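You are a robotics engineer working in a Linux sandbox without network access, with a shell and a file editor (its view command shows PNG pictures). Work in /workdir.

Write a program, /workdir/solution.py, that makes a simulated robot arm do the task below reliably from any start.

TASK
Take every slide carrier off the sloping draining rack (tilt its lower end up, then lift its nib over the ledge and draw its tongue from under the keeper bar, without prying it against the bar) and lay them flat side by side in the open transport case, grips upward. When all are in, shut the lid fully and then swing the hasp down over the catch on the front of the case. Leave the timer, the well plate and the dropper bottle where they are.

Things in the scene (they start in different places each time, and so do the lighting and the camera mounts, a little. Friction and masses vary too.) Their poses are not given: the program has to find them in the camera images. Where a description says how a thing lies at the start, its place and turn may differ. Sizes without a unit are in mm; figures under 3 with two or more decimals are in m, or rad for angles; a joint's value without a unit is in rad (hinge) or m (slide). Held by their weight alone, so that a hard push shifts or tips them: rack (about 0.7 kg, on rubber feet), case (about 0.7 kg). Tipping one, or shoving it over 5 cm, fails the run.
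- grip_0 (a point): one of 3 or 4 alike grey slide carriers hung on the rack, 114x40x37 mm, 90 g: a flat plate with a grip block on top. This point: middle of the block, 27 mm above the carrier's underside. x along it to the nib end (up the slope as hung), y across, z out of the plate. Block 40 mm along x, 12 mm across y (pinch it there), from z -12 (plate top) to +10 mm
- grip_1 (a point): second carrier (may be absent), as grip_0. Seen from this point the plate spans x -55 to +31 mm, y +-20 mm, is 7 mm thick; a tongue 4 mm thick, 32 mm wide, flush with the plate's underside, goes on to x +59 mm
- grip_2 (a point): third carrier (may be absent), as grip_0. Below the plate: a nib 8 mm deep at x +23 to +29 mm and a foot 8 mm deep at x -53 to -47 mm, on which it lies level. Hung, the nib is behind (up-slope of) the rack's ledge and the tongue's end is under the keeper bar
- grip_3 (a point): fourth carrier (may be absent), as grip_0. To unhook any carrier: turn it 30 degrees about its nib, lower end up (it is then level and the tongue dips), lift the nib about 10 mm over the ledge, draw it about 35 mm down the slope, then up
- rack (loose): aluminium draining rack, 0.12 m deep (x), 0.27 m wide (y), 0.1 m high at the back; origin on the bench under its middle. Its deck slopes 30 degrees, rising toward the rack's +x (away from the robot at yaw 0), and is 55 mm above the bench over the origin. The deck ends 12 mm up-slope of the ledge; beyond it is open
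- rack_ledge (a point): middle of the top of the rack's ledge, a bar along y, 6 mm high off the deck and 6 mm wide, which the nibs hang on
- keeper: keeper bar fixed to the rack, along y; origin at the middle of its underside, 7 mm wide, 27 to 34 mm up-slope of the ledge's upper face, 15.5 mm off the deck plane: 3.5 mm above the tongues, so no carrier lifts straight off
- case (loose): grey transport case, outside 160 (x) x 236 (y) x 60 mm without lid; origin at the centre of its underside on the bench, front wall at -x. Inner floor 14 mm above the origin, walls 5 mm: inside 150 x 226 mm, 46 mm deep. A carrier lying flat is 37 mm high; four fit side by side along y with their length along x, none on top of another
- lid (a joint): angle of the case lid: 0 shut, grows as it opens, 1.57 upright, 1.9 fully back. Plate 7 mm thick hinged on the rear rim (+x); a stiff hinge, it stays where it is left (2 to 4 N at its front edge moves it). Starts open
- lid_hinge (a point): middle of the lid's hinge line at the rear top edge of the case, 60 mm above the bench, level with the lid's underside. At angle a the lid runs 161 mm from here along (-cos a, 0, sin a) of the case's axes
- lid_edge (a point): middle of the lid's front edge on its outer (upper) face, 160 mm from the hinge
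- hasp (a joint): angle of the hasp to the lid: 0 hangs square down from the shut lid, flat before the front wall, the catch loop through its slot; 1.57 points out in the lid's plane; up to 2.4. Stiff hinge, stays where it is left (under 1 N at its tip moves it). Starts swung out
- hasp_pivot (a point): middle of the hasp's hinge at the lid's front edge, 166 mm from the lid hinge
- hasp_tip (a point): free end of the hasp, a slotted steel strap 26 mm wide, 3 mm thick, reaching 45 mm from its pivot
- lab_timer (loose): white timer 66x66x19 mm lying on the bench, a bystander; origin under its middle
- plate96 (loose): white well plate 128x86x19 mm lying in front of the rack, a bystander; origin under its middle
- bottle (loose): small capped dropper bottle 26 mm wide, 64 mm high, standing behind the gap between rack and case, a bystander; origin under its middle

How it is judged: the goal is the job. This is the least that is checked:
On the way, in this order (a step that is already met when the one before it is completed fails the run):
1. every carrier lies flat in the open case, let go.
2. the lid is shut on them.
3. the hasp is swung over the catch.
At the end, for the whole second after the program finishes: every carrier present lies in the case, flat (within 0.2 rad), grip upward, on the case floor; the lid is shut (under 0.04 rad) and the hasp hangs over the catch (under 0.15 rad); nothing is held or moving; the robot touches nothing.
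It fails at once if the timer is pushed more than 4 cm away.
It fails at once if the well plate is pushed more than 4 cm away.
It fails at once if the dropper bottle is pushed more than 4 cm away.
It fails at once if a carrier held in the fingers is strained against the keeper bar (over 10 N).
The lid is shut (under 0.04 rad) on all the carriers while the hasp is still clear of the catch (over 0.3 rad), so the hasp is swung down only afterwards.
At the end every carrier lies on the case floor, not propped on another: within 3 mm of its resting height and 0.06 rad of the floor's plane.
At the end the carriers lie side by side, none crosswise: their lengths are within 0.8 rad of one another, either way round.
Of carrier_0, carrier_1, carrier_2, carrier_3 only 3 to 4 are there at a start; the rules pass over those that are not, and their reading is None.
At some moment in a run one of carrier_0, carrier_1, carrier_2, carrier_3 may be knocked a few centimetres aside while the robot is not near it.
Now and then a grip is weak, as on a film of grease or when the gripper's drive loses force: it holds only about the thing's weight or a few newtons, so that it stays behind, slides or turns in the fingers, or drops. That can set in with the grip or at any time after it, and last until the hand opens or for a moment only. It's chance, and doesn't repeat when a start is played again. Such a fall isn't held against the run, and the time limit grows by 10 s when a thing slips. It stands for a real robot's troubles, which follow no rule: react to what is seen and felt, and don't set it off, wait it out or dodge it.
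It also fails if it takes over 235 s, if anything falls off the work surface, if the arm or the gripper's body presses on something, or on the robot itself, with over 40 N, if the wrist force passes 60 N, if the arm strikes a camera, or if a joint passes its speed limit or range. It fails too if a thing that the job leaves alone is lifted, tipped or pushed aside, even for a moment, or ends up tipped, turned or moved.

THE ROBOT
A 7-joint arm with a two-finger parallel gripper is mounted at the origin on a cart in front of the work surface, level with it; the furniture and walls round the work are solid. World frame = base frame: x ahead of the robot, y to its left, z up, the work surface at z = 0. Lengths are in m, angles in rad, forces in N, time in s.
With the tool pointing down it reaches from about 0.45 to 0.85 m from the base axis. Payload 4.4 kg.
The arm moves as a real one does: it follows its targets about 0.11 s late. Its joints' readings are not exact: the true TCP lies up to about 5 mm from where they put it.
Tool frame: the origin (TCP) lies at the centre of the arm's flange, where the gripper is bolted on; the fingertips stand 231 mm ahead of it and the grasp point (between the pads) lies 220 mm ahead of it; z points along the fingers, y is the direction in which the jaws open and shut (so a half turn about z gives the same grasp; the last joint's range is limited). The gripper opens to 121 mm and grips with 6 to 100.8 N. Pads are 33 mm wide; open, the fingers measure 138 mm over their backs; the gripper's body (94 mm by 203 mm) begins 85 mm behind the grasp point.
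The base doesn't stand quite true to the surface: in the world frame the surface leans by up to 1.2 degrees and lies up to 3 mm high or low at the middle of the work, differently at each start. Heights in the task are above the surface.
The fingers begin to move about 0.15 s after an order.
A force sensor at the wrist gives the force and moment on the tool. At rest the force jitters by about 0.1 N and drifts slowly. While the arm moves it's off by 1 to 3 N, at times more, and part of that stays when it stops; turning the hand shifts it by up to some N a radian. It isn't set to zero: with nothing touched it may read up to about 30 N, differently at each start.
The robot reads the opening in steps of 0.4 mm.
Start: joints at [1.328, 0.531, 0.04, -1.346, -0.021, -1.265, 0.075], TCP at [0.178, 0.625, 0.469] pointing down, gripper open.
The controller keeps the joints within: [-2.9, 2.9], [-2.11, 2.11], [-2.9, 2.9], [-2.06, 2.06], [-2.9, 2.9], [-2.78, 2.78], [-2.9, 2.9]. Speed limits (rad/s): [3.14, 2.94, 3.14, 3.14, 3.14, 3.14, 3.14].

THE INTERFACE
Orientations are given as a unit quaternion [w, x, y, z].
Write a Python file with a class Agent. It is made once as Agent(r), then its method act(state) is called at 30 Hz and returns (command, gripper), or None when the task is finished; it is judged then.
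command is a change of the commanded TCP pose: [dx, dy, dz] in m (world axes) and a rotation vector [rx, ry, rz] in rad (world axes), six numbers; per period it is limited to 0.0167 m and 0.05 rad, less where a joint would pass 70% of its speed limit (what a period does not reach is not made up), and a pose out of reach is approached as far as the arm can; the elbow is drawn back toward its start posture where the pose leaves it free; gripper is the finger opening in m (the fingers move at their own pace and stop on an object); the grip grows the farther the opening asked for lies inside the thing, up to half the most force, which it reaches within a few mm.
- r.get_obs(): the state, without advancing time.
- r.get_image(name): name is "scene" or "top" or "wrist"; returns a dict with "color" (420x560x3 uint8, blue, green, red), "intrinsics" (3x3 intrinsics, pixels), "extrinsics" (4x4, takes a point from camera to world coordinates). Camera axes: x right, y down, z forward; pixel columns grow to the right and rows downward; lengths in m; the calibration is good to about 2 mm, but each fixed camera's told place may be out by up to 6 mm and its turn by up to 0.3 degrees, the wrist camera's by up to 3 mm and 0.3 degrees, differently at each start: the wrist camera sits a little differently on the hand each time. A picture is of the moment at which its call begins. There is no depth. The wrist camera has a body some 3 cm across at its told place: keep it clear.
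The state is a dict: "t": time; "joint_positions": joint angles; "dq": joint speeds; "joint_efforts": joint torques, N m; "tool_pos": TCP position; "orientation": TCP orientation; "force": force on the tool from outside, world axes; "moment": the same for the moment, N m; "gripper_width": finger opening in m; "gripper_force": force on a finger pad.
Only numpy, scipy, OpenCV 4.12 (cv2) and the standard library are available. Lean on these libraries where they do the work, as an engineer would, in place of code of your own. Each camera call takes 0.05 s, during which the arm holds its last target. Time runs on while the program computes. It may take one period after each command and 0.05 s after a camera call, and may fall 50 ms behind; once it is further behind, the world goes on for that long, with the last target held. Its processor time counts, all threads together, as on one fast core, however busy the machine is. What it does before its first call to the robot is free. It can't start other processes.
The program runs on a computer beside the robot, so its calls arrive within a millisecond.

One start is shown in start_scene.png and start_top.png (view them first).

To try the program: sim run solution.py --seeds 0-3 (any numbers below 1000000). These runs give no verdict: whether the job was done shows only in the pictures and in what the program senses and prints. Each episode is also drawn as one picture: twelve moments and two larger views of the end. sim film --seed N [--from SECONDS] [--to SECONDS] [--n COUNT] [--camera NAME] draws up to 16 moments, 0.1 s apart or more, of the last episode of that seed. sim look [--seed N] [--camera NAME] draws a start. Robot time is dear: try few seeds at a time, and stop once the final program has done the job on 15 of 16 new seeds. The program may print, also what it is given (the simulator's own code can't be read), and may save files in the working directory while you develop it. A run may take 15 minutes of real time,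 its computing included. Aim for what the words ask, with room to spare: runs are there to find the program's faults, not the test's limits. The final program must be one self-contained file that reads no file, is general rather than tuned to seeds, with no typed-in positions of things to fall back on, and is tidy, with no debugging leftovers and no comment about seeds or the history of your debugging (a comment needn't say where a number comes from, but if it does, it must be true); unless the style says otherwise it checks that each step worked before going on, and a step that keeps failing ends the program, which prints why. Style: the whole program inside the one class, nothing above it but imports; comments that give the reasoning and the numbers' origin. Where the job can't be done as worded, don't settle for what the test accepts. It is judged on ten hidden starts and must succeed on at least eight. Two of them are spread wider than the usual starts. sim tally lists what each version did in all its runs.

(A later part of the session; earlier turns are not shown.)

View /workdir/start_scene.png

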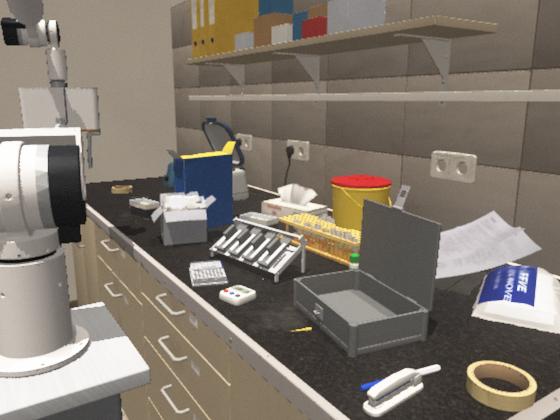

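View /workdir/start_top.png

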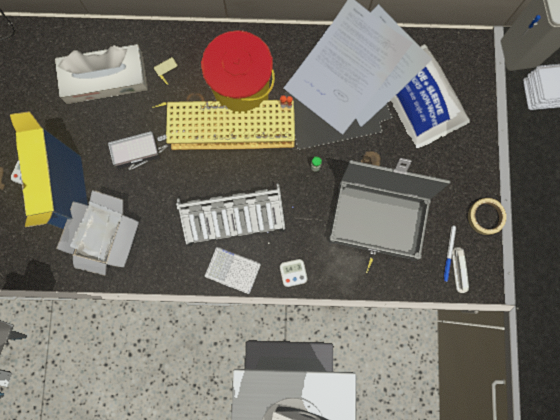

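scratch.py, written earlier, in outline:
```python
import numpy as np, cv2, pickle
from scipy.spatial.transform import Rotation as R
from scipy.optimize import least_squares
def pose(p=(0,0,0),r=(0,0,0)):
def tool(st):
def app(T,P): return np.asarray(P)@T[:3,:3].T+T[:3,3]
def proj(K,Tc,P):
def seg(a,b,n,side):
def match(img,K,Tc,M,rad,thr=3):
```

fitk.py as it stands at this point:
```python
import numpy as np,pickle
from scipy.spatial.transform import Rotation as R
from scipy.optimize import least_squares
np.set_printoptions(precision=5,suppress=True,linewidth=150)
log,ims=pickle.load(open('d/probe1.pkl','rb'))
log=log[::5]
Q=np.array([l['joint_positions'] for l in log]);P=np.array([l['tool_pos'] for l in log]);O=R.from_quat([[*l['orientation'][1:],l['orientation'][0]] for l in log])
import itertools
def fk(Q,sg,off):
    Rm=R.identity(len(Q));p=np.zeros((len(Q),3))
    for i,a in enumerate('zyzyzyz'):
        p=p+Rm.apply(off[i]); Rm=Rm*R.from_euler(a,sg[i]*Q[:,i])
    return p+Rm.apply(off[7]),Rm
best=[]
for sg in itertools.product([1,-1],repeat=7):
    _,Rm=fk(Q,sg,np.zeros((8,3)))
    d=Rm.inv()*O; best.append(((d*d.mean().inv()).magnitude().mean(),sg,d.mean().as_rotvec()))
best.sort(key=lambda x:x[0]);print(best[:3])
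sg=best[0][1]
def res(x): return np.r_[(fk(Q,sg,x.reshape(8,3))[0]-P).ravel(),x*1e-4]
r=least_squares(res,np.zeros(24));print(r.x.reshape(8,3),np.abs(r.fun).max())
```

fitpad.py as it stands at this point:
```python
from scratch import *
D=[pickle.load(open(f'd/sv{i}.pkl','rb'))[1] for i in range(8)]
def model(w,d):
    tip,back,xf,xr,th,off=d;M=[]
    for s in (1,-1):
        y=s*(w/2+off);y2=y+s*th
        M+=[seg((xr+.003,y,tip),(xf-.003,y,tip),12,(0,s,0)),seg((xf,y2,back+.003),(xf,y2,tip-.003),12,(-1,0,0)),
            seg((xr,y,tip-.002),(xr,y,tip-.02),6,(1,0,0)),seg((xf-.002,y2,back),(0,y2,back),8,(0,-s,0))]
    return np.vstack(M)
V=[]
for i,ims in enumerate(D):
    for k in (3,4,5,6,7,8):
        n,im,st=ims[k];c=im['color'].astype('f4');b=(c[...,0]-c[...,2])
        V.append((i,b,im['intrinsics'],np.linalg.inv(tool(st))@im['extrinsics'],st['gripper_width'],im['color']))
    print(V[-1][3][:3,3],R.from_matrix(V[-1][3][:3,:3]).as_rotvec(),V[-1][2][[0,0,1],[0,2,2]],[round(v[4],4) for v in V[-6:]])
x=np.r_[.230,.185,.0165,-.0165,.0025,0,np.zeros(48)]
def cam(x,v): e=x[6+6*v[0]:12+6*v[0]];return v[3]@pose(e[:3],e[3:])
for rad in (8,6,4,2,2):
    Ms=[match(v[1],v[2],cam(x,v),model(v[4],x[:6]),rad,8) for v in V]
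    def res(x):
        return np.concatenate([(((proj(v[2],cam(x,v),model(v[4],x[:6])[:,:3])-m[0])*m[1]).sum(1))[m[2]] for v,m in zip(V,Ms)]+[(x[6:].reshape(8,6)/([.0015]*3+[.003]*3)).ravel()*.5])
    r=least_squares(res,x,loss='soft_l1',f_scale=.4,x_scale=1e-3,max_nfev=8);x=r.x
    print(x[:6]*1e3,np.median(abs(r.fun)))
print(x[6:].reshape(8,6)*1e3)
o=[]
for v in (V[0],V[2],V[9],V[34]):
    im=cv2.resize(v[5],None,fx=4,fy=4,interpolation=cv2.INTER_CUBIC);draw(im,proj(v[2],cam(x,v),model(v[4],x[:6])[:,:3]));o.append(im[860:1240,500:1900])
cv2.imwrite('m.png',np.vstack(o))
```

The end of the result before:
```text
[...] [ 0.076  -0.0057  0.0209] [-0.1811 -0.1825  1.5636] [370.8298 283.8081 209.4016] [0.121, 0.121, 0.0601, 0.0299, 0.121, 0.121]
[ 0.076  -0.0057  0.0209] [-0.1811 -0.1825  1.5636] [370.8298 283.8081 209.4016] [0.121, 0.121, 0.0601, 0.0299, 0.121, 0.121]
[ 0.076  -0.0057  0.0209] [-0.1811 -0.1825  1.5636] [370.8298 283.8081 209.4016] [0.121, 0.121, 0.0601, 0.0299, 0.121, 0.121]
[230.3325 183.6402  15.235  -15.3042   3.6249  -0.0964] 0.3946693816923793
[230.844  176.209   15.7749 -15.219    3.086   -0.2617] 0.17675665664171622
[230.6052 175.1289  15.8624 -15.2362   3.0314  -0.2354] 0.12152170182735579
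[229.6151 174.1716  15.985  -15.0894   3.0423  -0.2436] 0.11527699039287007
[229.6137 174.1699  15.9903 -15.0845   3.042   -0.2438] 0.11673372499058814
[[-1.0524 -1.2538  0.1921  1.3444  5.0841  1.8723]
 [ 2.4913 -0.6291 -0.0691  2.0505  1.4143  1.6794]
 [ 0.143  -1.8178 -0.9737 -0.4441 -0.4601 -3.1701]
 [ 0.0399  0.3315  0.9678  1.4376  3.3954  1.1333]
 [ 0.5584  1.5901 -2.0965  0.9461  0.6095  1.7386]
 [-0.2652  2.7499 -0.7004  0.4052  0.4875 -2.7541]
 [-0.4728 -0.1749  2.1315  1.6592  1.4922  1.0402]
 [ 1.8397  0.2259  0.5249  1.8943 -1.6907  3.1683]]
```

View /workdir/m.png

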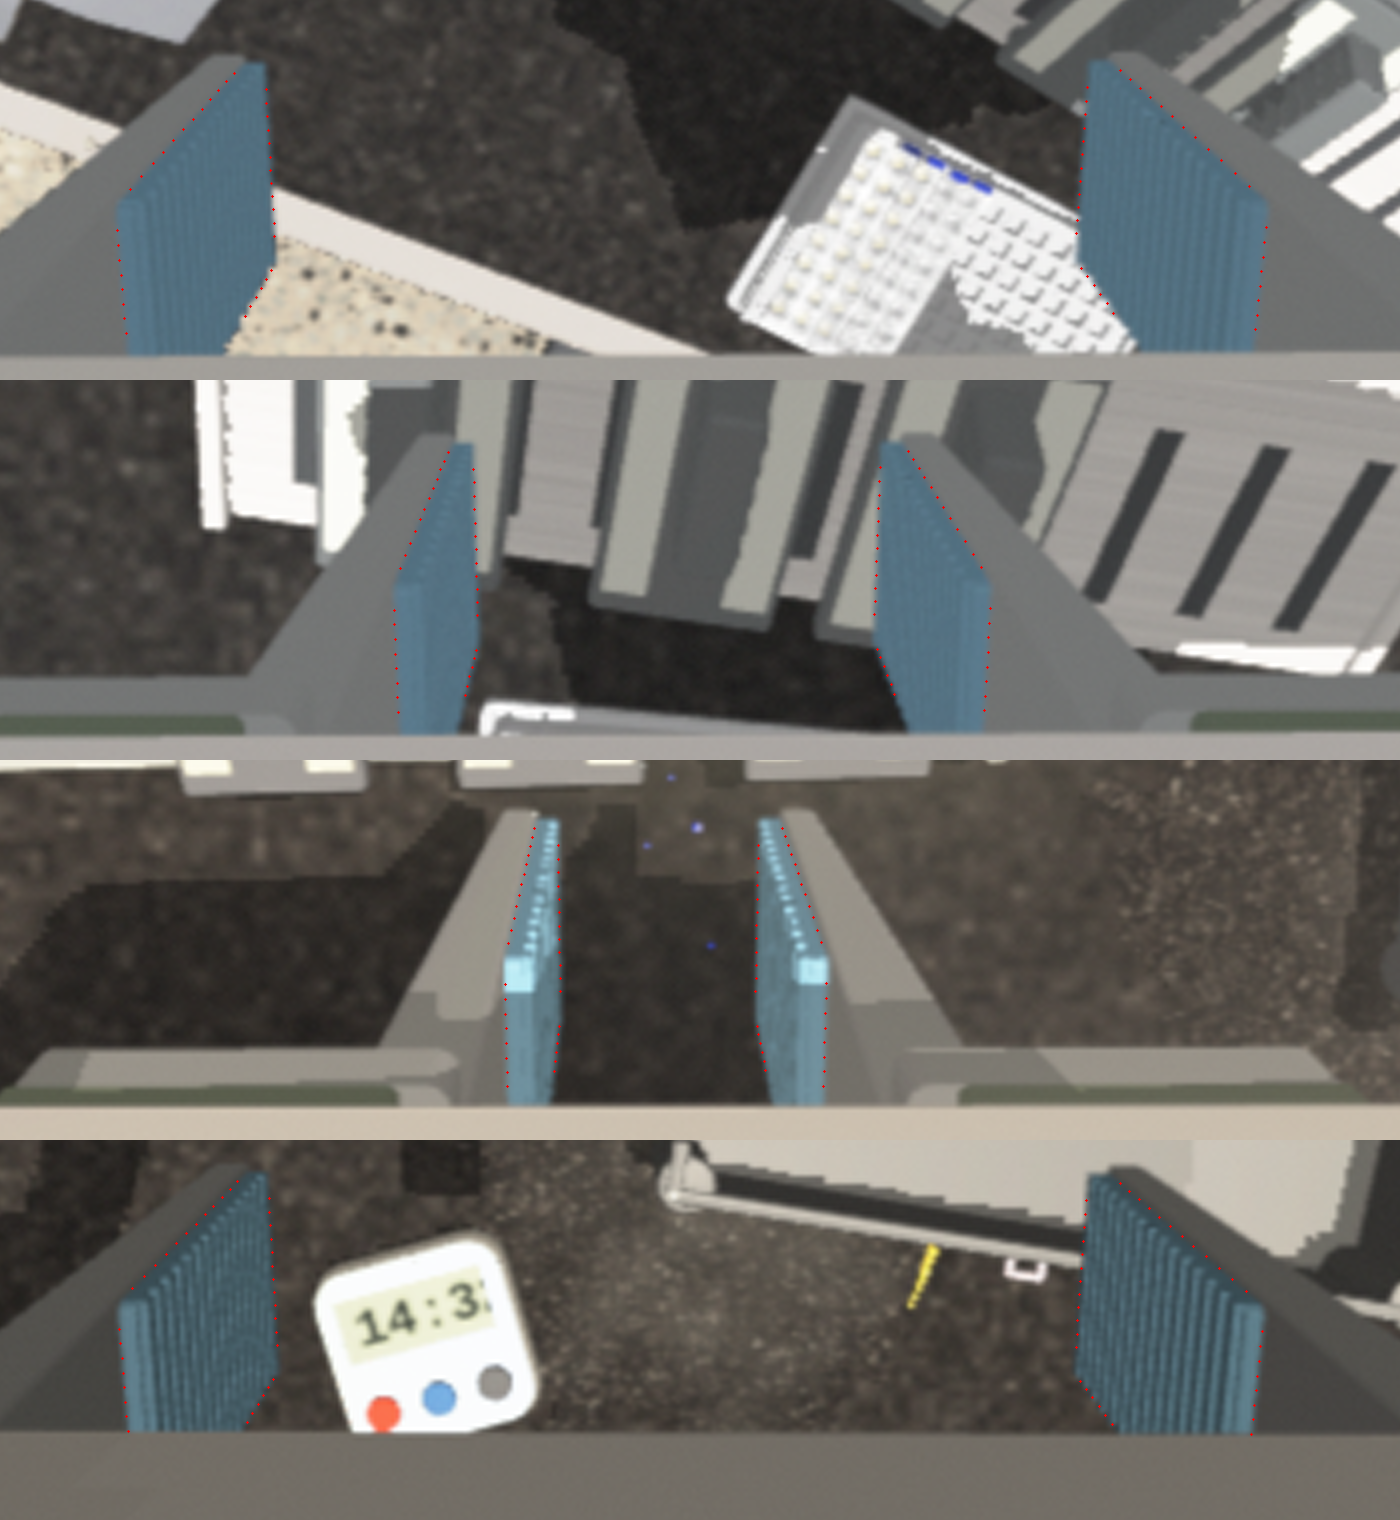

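```bash
cd /workdir; cat > meas.py <<'E'
from scratch import *
ims=pickle.load(open('d/probe1.pkl','rb'))[1]
e=np.array([2.4913-.45,-0.6291,-0.0691,2.0505,1.4143,1.6794])*1e-3
e=np.array([2.4913,-0.6291+.45,-0.0691+.4,2.0505,1.4143,1.6794])*1e-3
def cam(k): return ims[k][1]['extrinsics']@pose(e[:3],e[3:])
K=ims[5][1]['intrinsics']
def deck(x): return pose(x[:3],(0,0,x[3]))@pose(r=(0,-np.pi/6+x[4],0))@pose(r=(x[5],0,0))
z5=lambda a,b:((a+.5)/4-.5+90,(b+.5)/4-.5+110)
z7=lambda a,b:((a+.5)/4-.5+140,(b-800+.5)/4-.5+90)
obs=[(5,2,(31,20,-12),z5(1232,270)),(5,2,(31,-20,-12),z5(1448,266)),(5,2,(-55,-20,-12),z5(1418,698)),(5,2,(-55,20,-12),z5(1218,703)),
(5,0,(31,20,-12),z5(578,290)),(5,0,(31,-20,-12),z5(790,286)),(5,0,(59,16,-15),z5(592,135)),(5,0,(59,-16,-15),z5(765,130)),(5,0,(-55,-20,-12),z5(800,712)),
(7,2,(31,20,-12),z7(1303,1043)),(7,2,(31,-20,-12),z7(1592,1050)),(7,2,(-55,-20,-12),z7(1512,1530)),(7,2,(-55,20,-12),z7(1263,1493)),(7,0,(31,20,-12),z7(625,1030))]
def res(x):
    return np.concatenate([proj(K,cam(k),app(deck(x),np.array(p)*1e-3+(-.023,x[6]*(c==2),.027)))-u for k,c,p,u in obs]+[x[4:6]*20])
r=least_squares(res,[.6,.18,.07,0,0,0,-.12]);print(r.x,r.fun)
T=deck(r.x)
out=[]
for k,n in ((5,.015),(4,0.0),(5,0.0205)):
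    u,y=np.meshgrid(np.arange(50,-100,-.2),np.arange(120,-190,-.2),indexing='ij')
    U=proj(K,cam(k),app(T,np.stack([u*1e-3,y*1e-3,0*u+n],-1))).astype('f4')
    im=cv2.remap(ims[k][1]['color'],U[...,0],U[...,1],cv2.INTER_CUBIC)
    for a in range(50,-100,-10): cv2.line(im,(0,(50-a)*5),(1550,(50-a)*5),(0,0,255),1) if 0 else None; cv2.putText(im,str(a),(0,(50-a)*5+4),0,.4,(0,255,255))
    for a in range(50,-100,-10):
        for b in range(120,-190,-10): cv2.circle(im,((120-b)*5,(50-a)*5),1,(0,0,255),-1)
    for b in range(120,-190,-10): cv2.putText(im,str(b),((120-b)*5-10,12),0,.4,(0,255,255))
    out.append(im)
cv2.imwrite('m.png',np.vstack([out[0],out[1],out[2][:250]]))
pickle.dump((T,e,r.x),open('d/deck1.pkl','wb'))
E
python3 meas.py
```

View /workdir/m.png

```text
[ 0.5997  0.1736  0.0645  0.0335  0.0056 -0.0129 -0.1189] [-1.089  -0.0833  0.2419 -0.8585 -1.5984 -0.3116 -2.6925 -0.0087 -1.4735  0.1747  0.5742 -0.5914 -1.4874 -0.6172  0.0214 -0.8309  1.2847  0.7965 -1.1097  0.4761  2.2843
  0.1698  1.8921  1.1495  0.0559  0.7491  1.3965  0.5391  0.1129 -0.2572]
```

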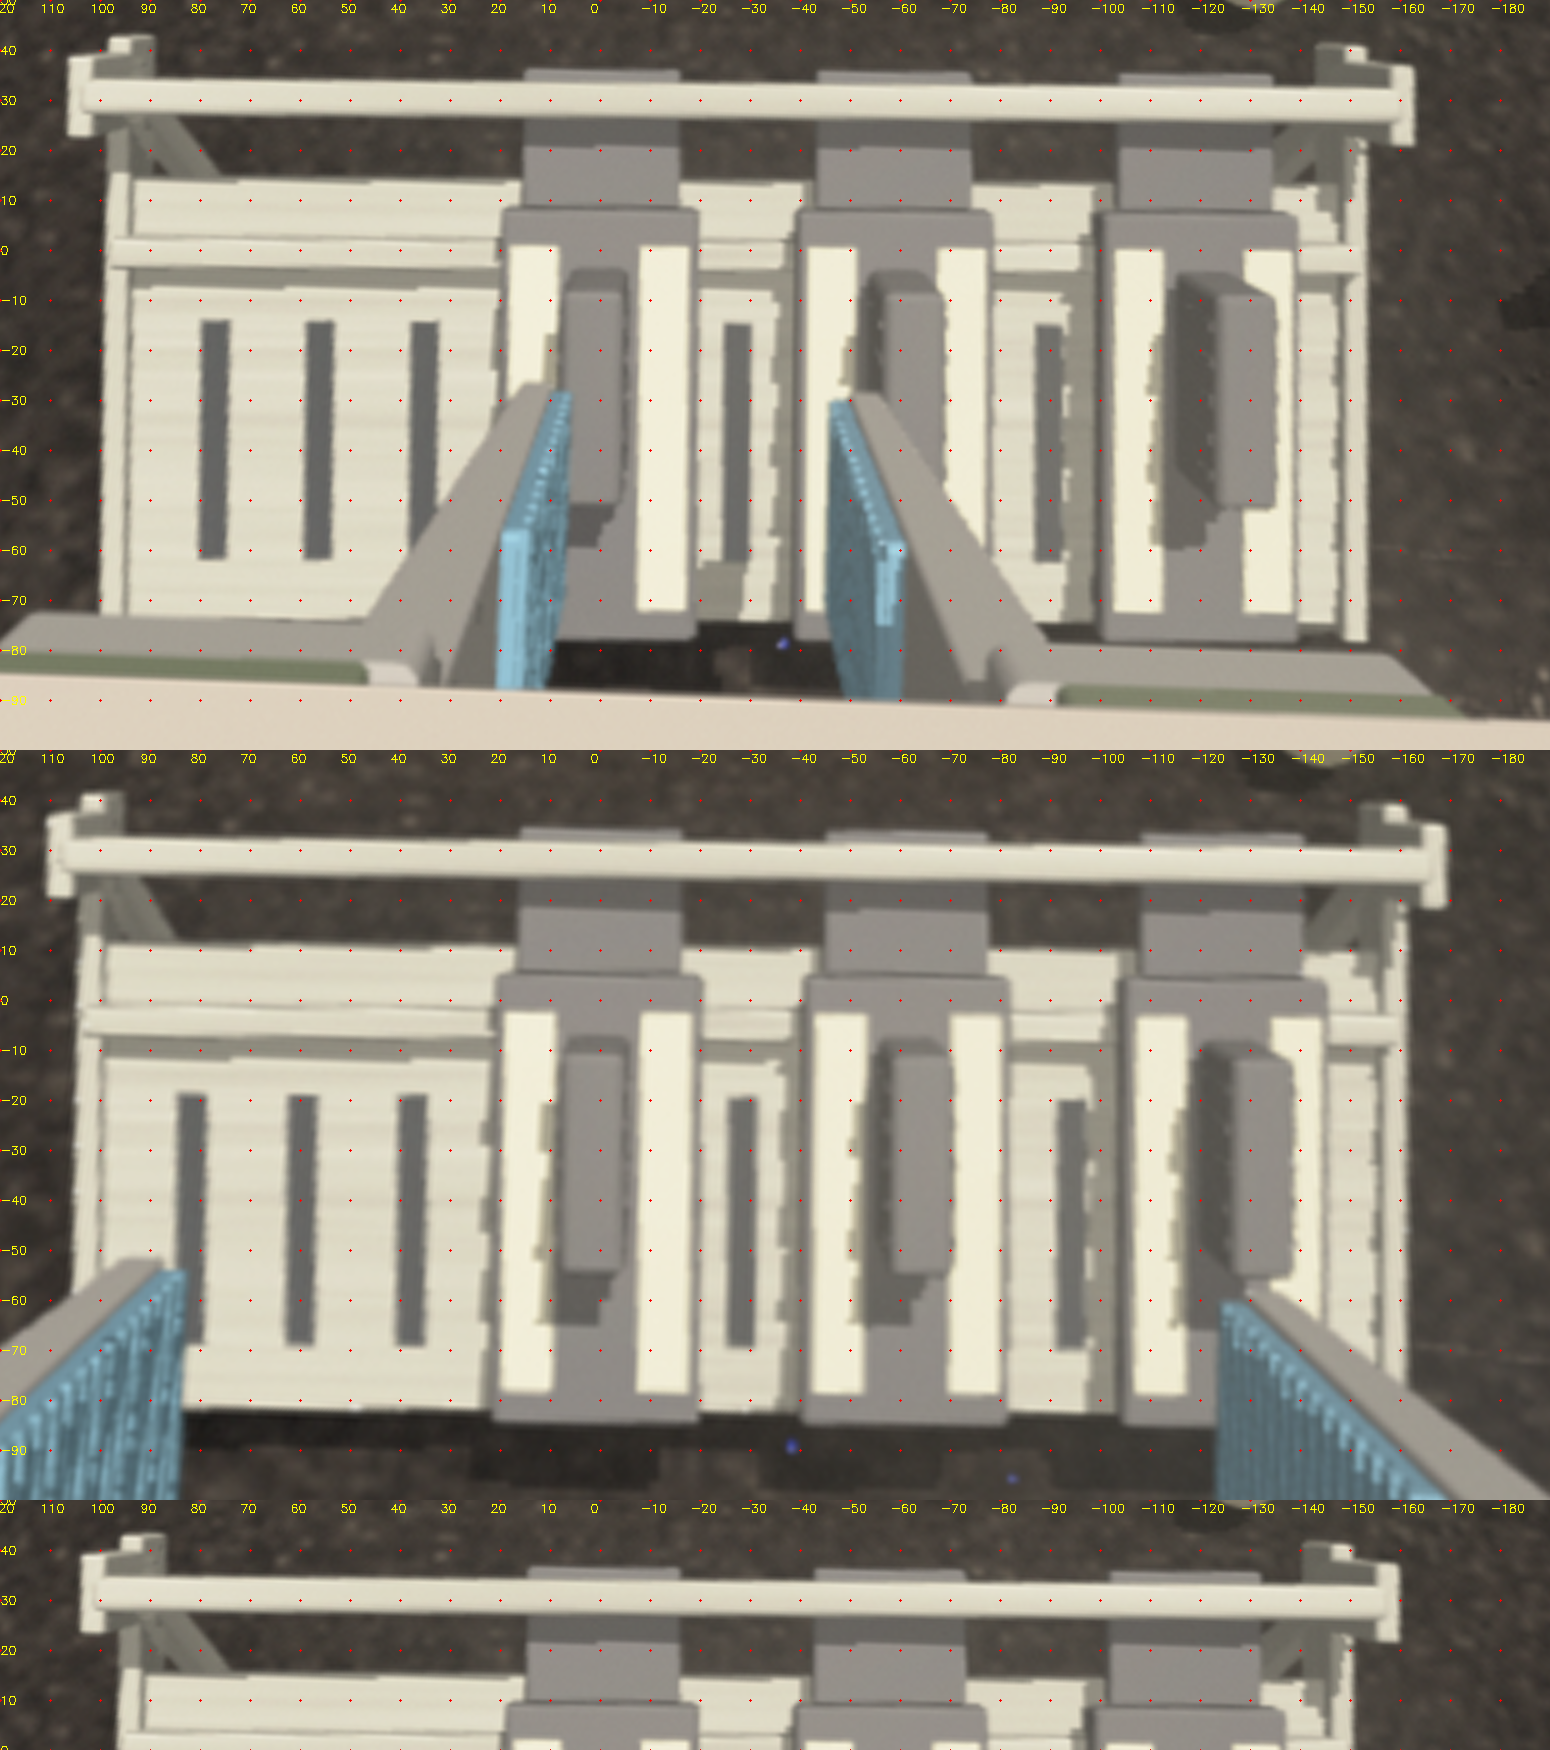

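```bash
cd /workdir; cat > vis.py <<'E'
import itertools
from types import SimpleNamespace

import cv2
import numpy as np
from scipy.optimize import least_squares
from scipy.spatial.transform import Rotation


class Agent:
    MM = 1e-3
    SLOPE = np.pi / 6

    def __init__(self, r):
        self.r = r
        self.mount_fix = np.eye(4)
        self.build_models()

    @staticmethod
    def pose(x=0.0, y=0.0, z=0.0, roll=0.0, pitch=0.0, yaw=0.0):
        x, y, z, roll, pitch, yaw = (a.ravel() for a in np.broadcast_arrays(x, y, z, roll, pitch, yaw))
        T = np.tile(np.eye(4), (len(x), 1, 1))
        T[:, :3, :3] = Rotation.from_euler("xyz", np.c_[roll, pitch, yaw]).as_matrix()
        T[:, :3, 3] = np.c_[x, y, z]
        return T[0] if len(T) == 1 else T

    def grid(self, **axes):
        return self.pose(**dict(zip(axes, np.meshgrid(*axes.values()))))

    @staticmethod
    def nudge(v):
        T = np.eye(4)
        T[:3, :3] = cv2.Rodrigues(np.asarray(v[3:], float))[0]
        T[:3, 3] = v[:3]
        return T

    @staticmethod
    def apply(T, P):
        return np.asarray(P) @ T[:3, :3].T + T[:3, 3]

    def edges(self, rows, step, mirror=True):
        out = []
        for k, (a, b, side, signed) in enumerate(rows):
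            a, b = np.array(a, float), np.array(b, float)
            length = np.linalg.norm(b - a)
            n = max(2, round(length / step))
            P = (a + np.outer((np.arange(n) + 0.5) / n, b - a)) * self.MM
            out.append(np.c_[P, np.tile(np.r_[(b - a) / length, side, signed, k], (n, 1))])
        E = np.vstack(out)
        return np.vstack([E, E * [1, -1, 1, 1, -1, 1, 1, -1, 1, 1, 1]])

    def boxes(self, T, rows):
        return [(np.linalg.inv(T), np.array(r[0::2]) * self.MM, np.array(r[1::2]) * self.MM) for r in rows]

    def build_models(self):
        X, Y, Z = np.eye(3)
        s0, s1, yi, yo, zs = -50, 24, 8, 18.5, -11.6
        self.slides = self.edges([
            ((s0 + 1, yi, zs), (s1 - 1, yi, zs), Y, 1), ((s0 + 1, yo, zs), (s1 - 1, yo, zs), -Y, 1),
            ((s0, yi + 1, zs), (s0, yo - 1, zs), X, 1), ((s1, yi + 1, zs), (s1, yo - 1, zs), -X, 1)], 3)
        self.tongue = self.edges([
            ((33, 16, -15.5), (57, 16, -15.5), -Y, 0), ((59, 0, -15.5), (59, 15, -15.5), -X, 0),
            ((-55, 0, -12.5), (-55, 18, -12.5), X, 0)], 4)
        self.carrier_boxes = [(-20, 20, -6.5, 6.5, -11, 10), (-54, 30, -19.5, 19.5, -19, -13), (30, 58, -15, 15, -19, -16.5)]
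        self.rack_edges = self.edges([
            ((34, 0, 20), (34, 125, 20), -X, 1), ((27, 0, 20), (27, 125, 20), X, 1),
            ((12, 0, 0), (12, 120, 0), -X, 1), ((-82, 0, 0), (-82, 125, 0), X, 1),
            ((-78, 131, 6), (5, 131, 6), -Y, 1), ((24, 135, 21), (36, 135, 21), -Y, 1)], 6)
        self.rack_slots = self.edges(
            [((-67, y + 3 * s, 0), (-21, y + 3 * s, 0), s * Y, 1) for y in range(0, 111, 22) for s in (1, -1)]
            + [((x, y - 1.5, 0), (x, y + 1.5, 0), s * X, 1) for y in range(0, 111, 22) for x, s in ((-69, -1), (-19, 1))], 10)
        self.rack_boxes = [(27.5, 33.5, -135, 135, 15.5, 19)]
        self.case_edges = self.edges([
            ((-80, 0, 59.5), (-80, 102, 59.5), X, 1), ((-75, 0, 59.5), (-75, 102, 59.5), -X, 1),
            ((-64, 118, 59.5), (64, 118, 59.5), -Y, 1), ((-64, 113, 59.5), (64, 113, 59.5), Y, 1),
            ((75, 0, 59.5), (75, 102, 59.5), X, 1),
            ((75, 0, 14), (75, 100, 14), -X, 1), ((-75, 0, 14), (-75, 100, 14), X, 1),
            ((-62, 113, 14), (62, 113, 14), -Y, 1)], 8)
        self.case_boxes = [(-79.5, -75.5, -118, 118, 0, 58.5), (75.5, 79.5, -118, 118, 0, 58.5),
                           (-80, 80, 113.5, 117.5, 0, 58.5), (-80, 80, -117.5, -113.5, 0, 58.5)]

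    def pad_edges(self, width):
        X, Y, Z = np.eye(3)
        y = width / 2 / self.MM - 0.24
        return self.edges([
            ((-12, y, 230), (12, y, 230), Y, 1), ((15.5, y + 3.05, 178), (15.5, y + 3.05, 227), -X, 1),
            ((-15.5, y, 210), (-15.5, y, 228), X, 1), ((0, y + 3.05, 174.6), (13, y + 3.05, 174.6), -Y, 1)], 2.5)

    def project(self, view, P):
        h = P @ view.P[:, :3].T + view.P[:, 3]
        return h[..., :2] / h[..., 2:]

    def visible(self, view, P, boxes):
        u = self.project(view, P)
        ok = (u > 3).all(1) & (u < np.array(view.grey.shape[::-1]) - 4).all(1)
        for Ti, lo, hi in view.boxes + boxes:
            a = self.apply(Ti, view.eye)
            d = self.apply(Ti, P) - a + 1e-12
            t0, t1 = (lo - a) / d, (hi - a) / d
            enter, leave = np.minimum(t0, t1).max(1), np.maximum(t0, t1).min(1)
            ok &= ~((enter < leave) & (enter < 1) & (leave > 0))
        return ok

    @staticmethod
    def sample(image, uv):
        uv = np.ascontiguousarray(uv, np.float32)
        return cv2.remap(image, uv, None, cv2.INTER_LINEAR, borderMode=cv2.BORDER_REPLICATE)

    def contrast(self, view, E, poses, gap, full=0.3):
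        level = np.log(view.grey + 10)
        P = np.vstack([E[:, :3] + gap * E[:, 6:9], E[:, :3] - gap * E[:, 6:9]])
        P = np.c_[P, np.ones(len(P))].T.astype(np.float32)
        out = []
        for chunk in np.array_split(poses, len(poses) // 4000 + 1):
            h = ((view.P @ chunk).astype(np.float32).reshape(-1, 4) @ P).reshape(len(chunk), 3, -1)
            v = cv2.remap(level, h[:, 0] / h[:, 2], h[:, 1] / h[:, 2], cv2.INTER_LINEAR, borderMode=cv2.BORDER_REPLICATE)
            d = np.clip((v[:, :len(E)] - v[:, len(E):]) / full, -1, 1)
            out.append(np.where(E[:, 9] > 0, d, np.abs(d)).mean(1))
        return np.concatenate(out)

    @staticmethod
    def peaks(poses, score, count, apart):
        score, best = score.copy(), []
        for _ in range(count):
            i = score.argmax()
            best.append((poses[i], score[i]))
            score[np.linalg.norm(poses[:, :2, 3] - poses[i, :2, 3], axis=1) < apart] = -1
        return best

    def match(self, view, E, T, reach, boxes):
        P = self.apply(T, E[:, :3])
        seen = self.visible(view, P, boxes)
        u = self.project(view, P)
        t = self.project(view, self.apply(T, E[:, :3] + self.MM * E[:, 3:6])) - u
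        t /= np.linalg.norm(t, axis=1, keepdims=True)
        n = t[:, ::-1] * [-1, 1]
        n *= np.sign(((self.project(view, self.apply(T, E[:, :3] + self.MM * E[:, 6:9])) - u) * n).sum(1))[:, None]
        d = np.arange(-reach - 1, reach + 1.01, 0.25)
        line = u[:, None] + d[:, None] * n[:, None]
        g = sum(self.sample(view.grey, line + k * t[:, None]) for k in (-1, 0, 1)) / 3
        rise, mean, d = g[:, 6:] - g[:, :-6], (g[:, 6:] + g[:, :-6]) / 2, d[3:-3]
        rise = np.where(E[:, 9:10] > 0, rise, np.abs(rise))
        a, b, c = rise[:, :-2], rise[:, 1:-1], rise[:, 2:]
        strength = np.where((b >= a) & (b > c), b / (mean[:, 1:-1] + 20), 0)
        d = d[1:-1] + 0.125 * (a - c) / np.minimum(a - 2 * b + c, -1e-6)
        pick = np.arange(len(E)), (np.minimum(strength, 0.3) * np.exp(-0.5 * np.minimum(np.abs(d) / reach, 3) ** 2)).argmax(1)
        found = seen & (strength[pick] > 0.06)
        return SimpleNamespace(seen=seen, found=found, normal=n[found], offset=d[pick],
                               target=(u + d[pick][:, None] * n)[found], P=E[found, :3])

    def fit(self, views, E, T0, sigma, reaches, boxes=(), own=()):
        sigma, x = np.array(sigma), np.zeros(6)
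        for reach in reaches:
            T = T0 @ self.nudge(x * sigma)
            ms = [self.match(v, E, T, reach, list(boxes) + self.boxes(T, own)) for v in views]

            def residual(x):
                T = T0 @ self.nudge(x * sigma)
                return np.concatenate([((self.project(v, self.apply(T, m.P)) - m.target) * m.normal).sum(1)
                                       for v, m in zip(views, ms)] + [x * reach / 4])
            x = least_squares(residual, x, loss="soft_l1", f_scale=reach / 6, max_nfev=5).x
        return T0 @ self.nudge(x * sigma)

    def support(self, views, E, T, boxes=(), own=(), tolerance=0.9):
        ms = [self.match(v, E, T, 2, list(boxes) + self.boxes(T, own)) for v in views]
        hits = sum((m.found & (np.abs(m.offset) < tolerance)).sum() for m in ms)
        return hits / max(sum(m.seen.sum() for m in ms), 0.3 * len(E))

    def hand_boxes(self, T, width):
        y = width / 2 / self.MM
        rows = [(-47, 47, -102, 102, 60, 137)]
        for lo, hi in ((y - 1, y + 10), (-y - 10, -y + 1)):
            rows.append((-18, 18, lo, hi, 137, 232))
        for lo, hi in ((y, y + 14), (-y - 14, -y)):
            rows.append((-20, 20, lo, hi, 137, 200))
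        for lo, hi in ((y, y + 55), (-y - 55, -y)):
            rows.append((-27, 27, lo, hi, 137, 160))
        return self.boxes(T, rows)

    def make_view(self, name, im, st):
        T = im["extrinsics"]
        boxes = []
        if name == "wrist":
            q = st["orientation"]
            tool = np.eye(4); tool[:3, :3] = Rotation.from_quat(q, scalar_first=True).as_matrix(); tool[:3, 3] = st["tool_pos"]
            T = tool @ self.mount_fix @ np.linalg.inv(tool) @ T
            boxes = self.hand_boxes(tool, st["gripper_width"])
        else:
            tool = None
        colour = im["color"].astype(np.float32)
        return SimpleNamespace(colour=colour, grey=colour.mean(2), P=im["intrinsics"] @ np.linalg.inv(T)[:3], eye=T[:3, 3], boxes=boxes, tool=tool, width=st["gripper_width"])

    def calibrate(self, view):
        blue = SimpleNamespace(**{**vars(view), "boxes": [], "grey": np.maximum(view.colour[..., 0] - view.colour[..., 2] + 40, 0)})
        E = self.pad_edges(view.width)
        eye = self.apply(np.linalg.inv(view.tool), view.eye)
        E[:, :3] -= eye
        T0 = view.tool @ self.pose(*eye)
        T = self.fit([blue], E, T0, [0.002] * 3 + [0.002] * 3, (8, 5, 3, 2))
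        self.mount_fix = self.pose(*eye) @ np.linalg.inv(T) @ view.tool @ self.mount_fix
        return self.support([blue], E, T), np.linalg.inv(T) @ T0
E
cat > t1.py <<'E'
from vis import *
import pickle,time
np.set_printoptions(precision=4,suppress=True,linewidth=170)
def over(a,v,items,f=3):
    im=cv2.resize(v.colour.astype('u1'),None,fx=f,fy=f,interpolation=cv2.INTER_CUBIC)
    for E,T,bx in items:
        P=a.apply(T,E[:,:3]);U=a.project(v,P)[a.visible(v,P,bx)]
        for u in U: cv2.circle(im,tuple(int(round(x)) for x in (u+.5)*f-.5),1,(0,0,255),-1)
    return im
if __name__=='__main__':
  out=[];res=[]
  for i in range(8):
    ims=pickle.load(open(f'd/sv{i}.pkl','rb'))[1];a=Agent(None)
    s,d=a.calibrate(a.make_view(*ims[4]));print(i,'cal',s,d[:3,3]*1e3,Rotation.from_matrix(d[:3,:3]).as_rotvec()*1e3)
    V=[a.make_view(*x) for x in ims];top=V[0]
    t=time.time()
    G=a.grid(x=np.arange(.38,.8,.01),y=np.arange(-.5,.5,.01),yaw=np.arange(-.6,.61,.1))
    D=a.pose(z=.066,pitch=-a.SLOPE)
    Er=a.rack_edges[np.isin(a.rack_edges[:,10],(0,3,4))][::2]
    c=a.peaks(G@D,a.contrast(top,Er,G@D,.008,.8),5,.04)
    c=[(a.fit([top],a.rack_edges,T,[.01,.01,.01,.005,.005,.05],(4,3,2)),s) for T,s in c]
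    c=[(T,s,a.support([top],a.rack_edges,T)) for T,s in c]
    print(' rack',[(T[:2,3].round(2).tolist(),round(float(s),2),round(float(u),2)) for T,s,u in c],time.time()-t);Tr=max(c,key=lambda x:x[1]+x[2])[0]
    t=time.time()
    Ec=a.case_edges[np.isin(a.case_edges[:,10],(0,2,5))][::2]
    c=a.peaks(G,a.contrast(top,Ec,G,.012,.4),10,.03)
    c=[(a.fit([top],a.case_edges,T,[.01,.01,.003,.005,.005,.05],(5,3,2),own=a.case_boxes),s) for T,s in c]
    c=[(T,s,a.support([top],a.case_edges,T,own=a.case_boxes)) for T,s in c]
    print(' case',[(T[:2,3].round(2).tolist(),round(float(s),2),round(float(u),2)) for T,s,u in c],time.time()-t);Tc=max(c,key=lambda x:x[2])[0]
    out.append(over(a,top,[(a.rack_edges,Tr,[]),(a.case_edges,Tc,[])])[420:840,500:1400]);res.append((Tr,Tc))
  cv2.imwrite('m.png',np.vstack([np.hstack(out[i:i+2]) for i in range(0,8,2)]));pickle.dump(res,open('d/coarse.pkl','wb'))
E
OMP_NUM_THREADS=1 python3 t1.py
```

View /workdir/m.png

```text
0 cal 1.0 [ 0.7215 -0.7145  0.9122] [-3.8161  1.3638  1.1604]
 rack [([0.54, 0.16], 0.87, 0.9), ([0.55, 0.21], 0.58, 0.71), ([0.54, 0.11], 0.56, 0.71), ([0.56, 0.27], 0.53, 0.57), ([0.53, 0.05], 0.48, 0.56)] 0.1487290859222412
 case [([0.53, -0.14], 0.96, 0.85), ([0.53, -0.12], 0.8, 0.48), ([0.4, -0.44], 0.59, 0.34), ([0.79, 0.24], 0.53, 0.21), ([0.79, 0.41], 0.52, 0.3), ([0.55, 0.15], 0.5, 0.25), ([0.53, -0.18], 0.5, 0.41), ([0.52, -0.14], 0.5, 0.25), ([0.56, 0.19], 0.5, 0.27), ([0.62, -0.13], 0.48, 0.36)] 0.11018681526184082
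1 cal 1.0 [0.3391 2.7122 0.5524] [-0.7243  0.9252  1.6187]
 rack [([0.6, 0.15], 0.91, 0.96), ([0.6, 0.2], 0.65, 0.81), ([0.59, 0.1], 0.57, 0.77), ([0.43, 0.16], 0.53, 0.3), ([0.59, 0.26], 0.52, 0.67)] 0.12351727485656738
 case [([0.54, -0.2], 0.87, 0.8), ([0.79, 0.31], 0.67, 0.28), ([0.55, -0.18], 0.63, 0.55), ([0.79, 0.26], 0.62, 0.48), ([0.78, 0.24], 0.59, 0.51), ([0.78, 0.36], 0.57, 0.23), ([0.4, -0.42], 0.55, 0.23), ([0.6, 0.14], 0.52, 0.2), ([0.52, -0.2], 0.52, 0.2), ([0.77, 0.14], 0.51, 0.31)] 0.11116480827331543
2 cal 1.0 [ 1.4379  0.1654 -0.0784] [ 1.1956 -0.0275 -2.7769]
 rack [([0.53, 0.16], 0.97, 0.92), ([0.53, 0.21], 0.59, 0.7), ([0.53, 0.11], 0.52, 0.72), ([0.53, 0.24], 0.49, 0.68), ([0.52, 0.05], 0.42, 0.65)] 0.12239718437194824
 case [([0.57, -0.21], 0.96, 0.86), ([0.57, -0.23], 0.68, 0.57), ([0.4, -0.43], 0.58, 0.33), ([0.58, -0.21], 0.56, 0.56), ([0.78, 0.43], 0.55, 0.23), ([0.55, -0.3], 0.52, 0.31), ([0.54, 0.18], 0.51, 0.28), ([0.64, -0.22], 0.49, 0.42), ([0.79, 0.25], 0.49, 0.23), ([0.58, -0.16], 0.48, 0.41)] 0.1095280647277832
3 cal 1.0 [-0.9    -0.0652  1.3617] [-4.2928  0.8107  0.5503]
 rack [([0.55, 0.17], 0.8, 0.89), ([0.55, 0.22], 0.54, 0.73), ([0.54, 0.12], 0.52, 0.75), ([0.53, -0.21], 0.43, 0.27), ([0.64, -0.23], 0.43, 0.46)] 0.12662220001220703
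 case [([0.53, -0.21], 0.97, 0.77), ([0.79, 0.24], 0.63, 0.22), ([0.79, 0.34], 0.6, 0.37), ([0.8, 0.31], 0.59, 0.46), ([0.4, -0.44], 0.55, 0.3), ([0.8, 0.13], 0.54, 0.24), ([0.61, -0.22], 0.54, 0.35), ([0.51, -0.2], 0.53, 0.17), ([0.53, -0.26], 0.53, 0.4), ([0.54, -0.17], 0.52, 0.41)] 0.11482119560241699
4 cal 0.9880952380952381 [-1.4282  0.2434 -2.0337] [-2.211   0.1866  0.693 ]
 rack [([0.62, 0.17], 0.97, 0.91), ([0.62, 0.11], 0.57, 0.78), ([0.64, 0.28], 0.53, 0.64), ([0.63, 0.22], 0.52, 0.75), ([0.44, 0.3], 0.49, 0.3)] 0.12621688842773438
 case [([0.51, -0.26], 0.94, 0.84), ([0.79, 0.26], 0.72, 0.45), ([0.79, 0.33], 0.64, 0.27), ([0.51, -0.3], 0.64, 0.48), ([0.8, 0.31], 0.59, 0.3), ([0.39, -0.45], 0.56, 0.29), ([0.52, -0.22], 0.54, 0.45), ([0.39, 0.29], 0.54, 0.34), ([0.63, 0.16], 0.52, 0.32), ([0.78, 0.36], 0.52, 0.28)] 0.11144566535949707
5 cal 1.0 [-3.0117 -0.1764 -0.9624] [ 0.4484  0.5998 -2.3513]
 rack [([0.6, 0.16], 0.96, 0.9), ([0.62, 0.22], 0.69, 0.72), ([0.6, 0.12], 0.68, 0.71), ([0.63, 0.27], 0.55, 0.56), ([0.58, 0.07], 0.53, 0.65)] 0.12803339958190918
 case [([0.51, -0.23], 0.95, 0.77), ([0.52, -0.2], 0.64, 0.46), ([0.8, 0.31], 0.63, 0.46), ([0.79, 0.24], 0.62, 0.23), ([0.39, -0.44], 0.59, 0.35), ([0.79, 0.36], 0.56, 0.31), ([0.51, -0.24], 0.56, 0.57), ([0.79, 0.4], 0.53, 0.27), ([0.5, -0.31], 0.53, 0.3), ([0.61, 0.19], 0.52, 0.29)] 0.11073088645935059
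6 cal 1.0 [-0.6706 -0.3036  2.5851] [-0.7036  0.9877  0.6519]
 rack [([0.54, 0.14], 0.92, 0.93), ([0.54, 0.09], 0.6, 0.75), ([0.53, 0.18], 0.6, 0.76), ([0.59, -0.25], 0.56, 0.47), ([0.53, 0.24], 0.48, 0.61)] 0.1262984275817871
 case [([0.6, -0.24], 0.92, 0.8), ([0.6, -0.25], 0.58, 0.5), ([0.79, 0.24], 0.57, 0.21), ([0.65, -0.24], 0.57, 0.4), ([0.4, -0.45], 0.56, 0.27), ([0.55, -0.23], 0.56, 0.4), ([0.79, 0.34], 0.54, 0.24), ([0.61, -0.24], 0.53, 0.49), ([0.6, -0.21], 0.53, 0.41), ([0.79, 0.36], 0.52, 0.27)] 0.11349773406982422
7 cal 1.0 [-0.576   1.5661  0.9383] [-0.496   0.5445  3.3838]
 rack [([0.54, 0.14], 0.96, 0.91), ([0.54, 0.09], 0.64, 0.79), ([0.55, 0.19], 0.6, 0.77), ([0.56, 0.23], 0.52, 0.68), ([0.53, 0.05], 0.47, 0.68)] 0.1246488094329834
 case [([0.46, -0.21], 0.85, 0.81), ([0.47, -0.23], 0.59, 0.59), ([0.46, -0.18], 0.59, 0.53), ([0.48, -0.3], 0.57, 0.43), ([0.46, -0.09], 0.56, 0.29), ([0.79, 0.25], 0.55, 0.25), ([0.46, -0.14], 0.54, 0.32), ([0.4, -0.44], 0.52, 0.38), ([0.55, 0.11], 0.49, 0.35), ([0.78, 0.41], 0.48, 0.26)] 0.11198735237121582
```

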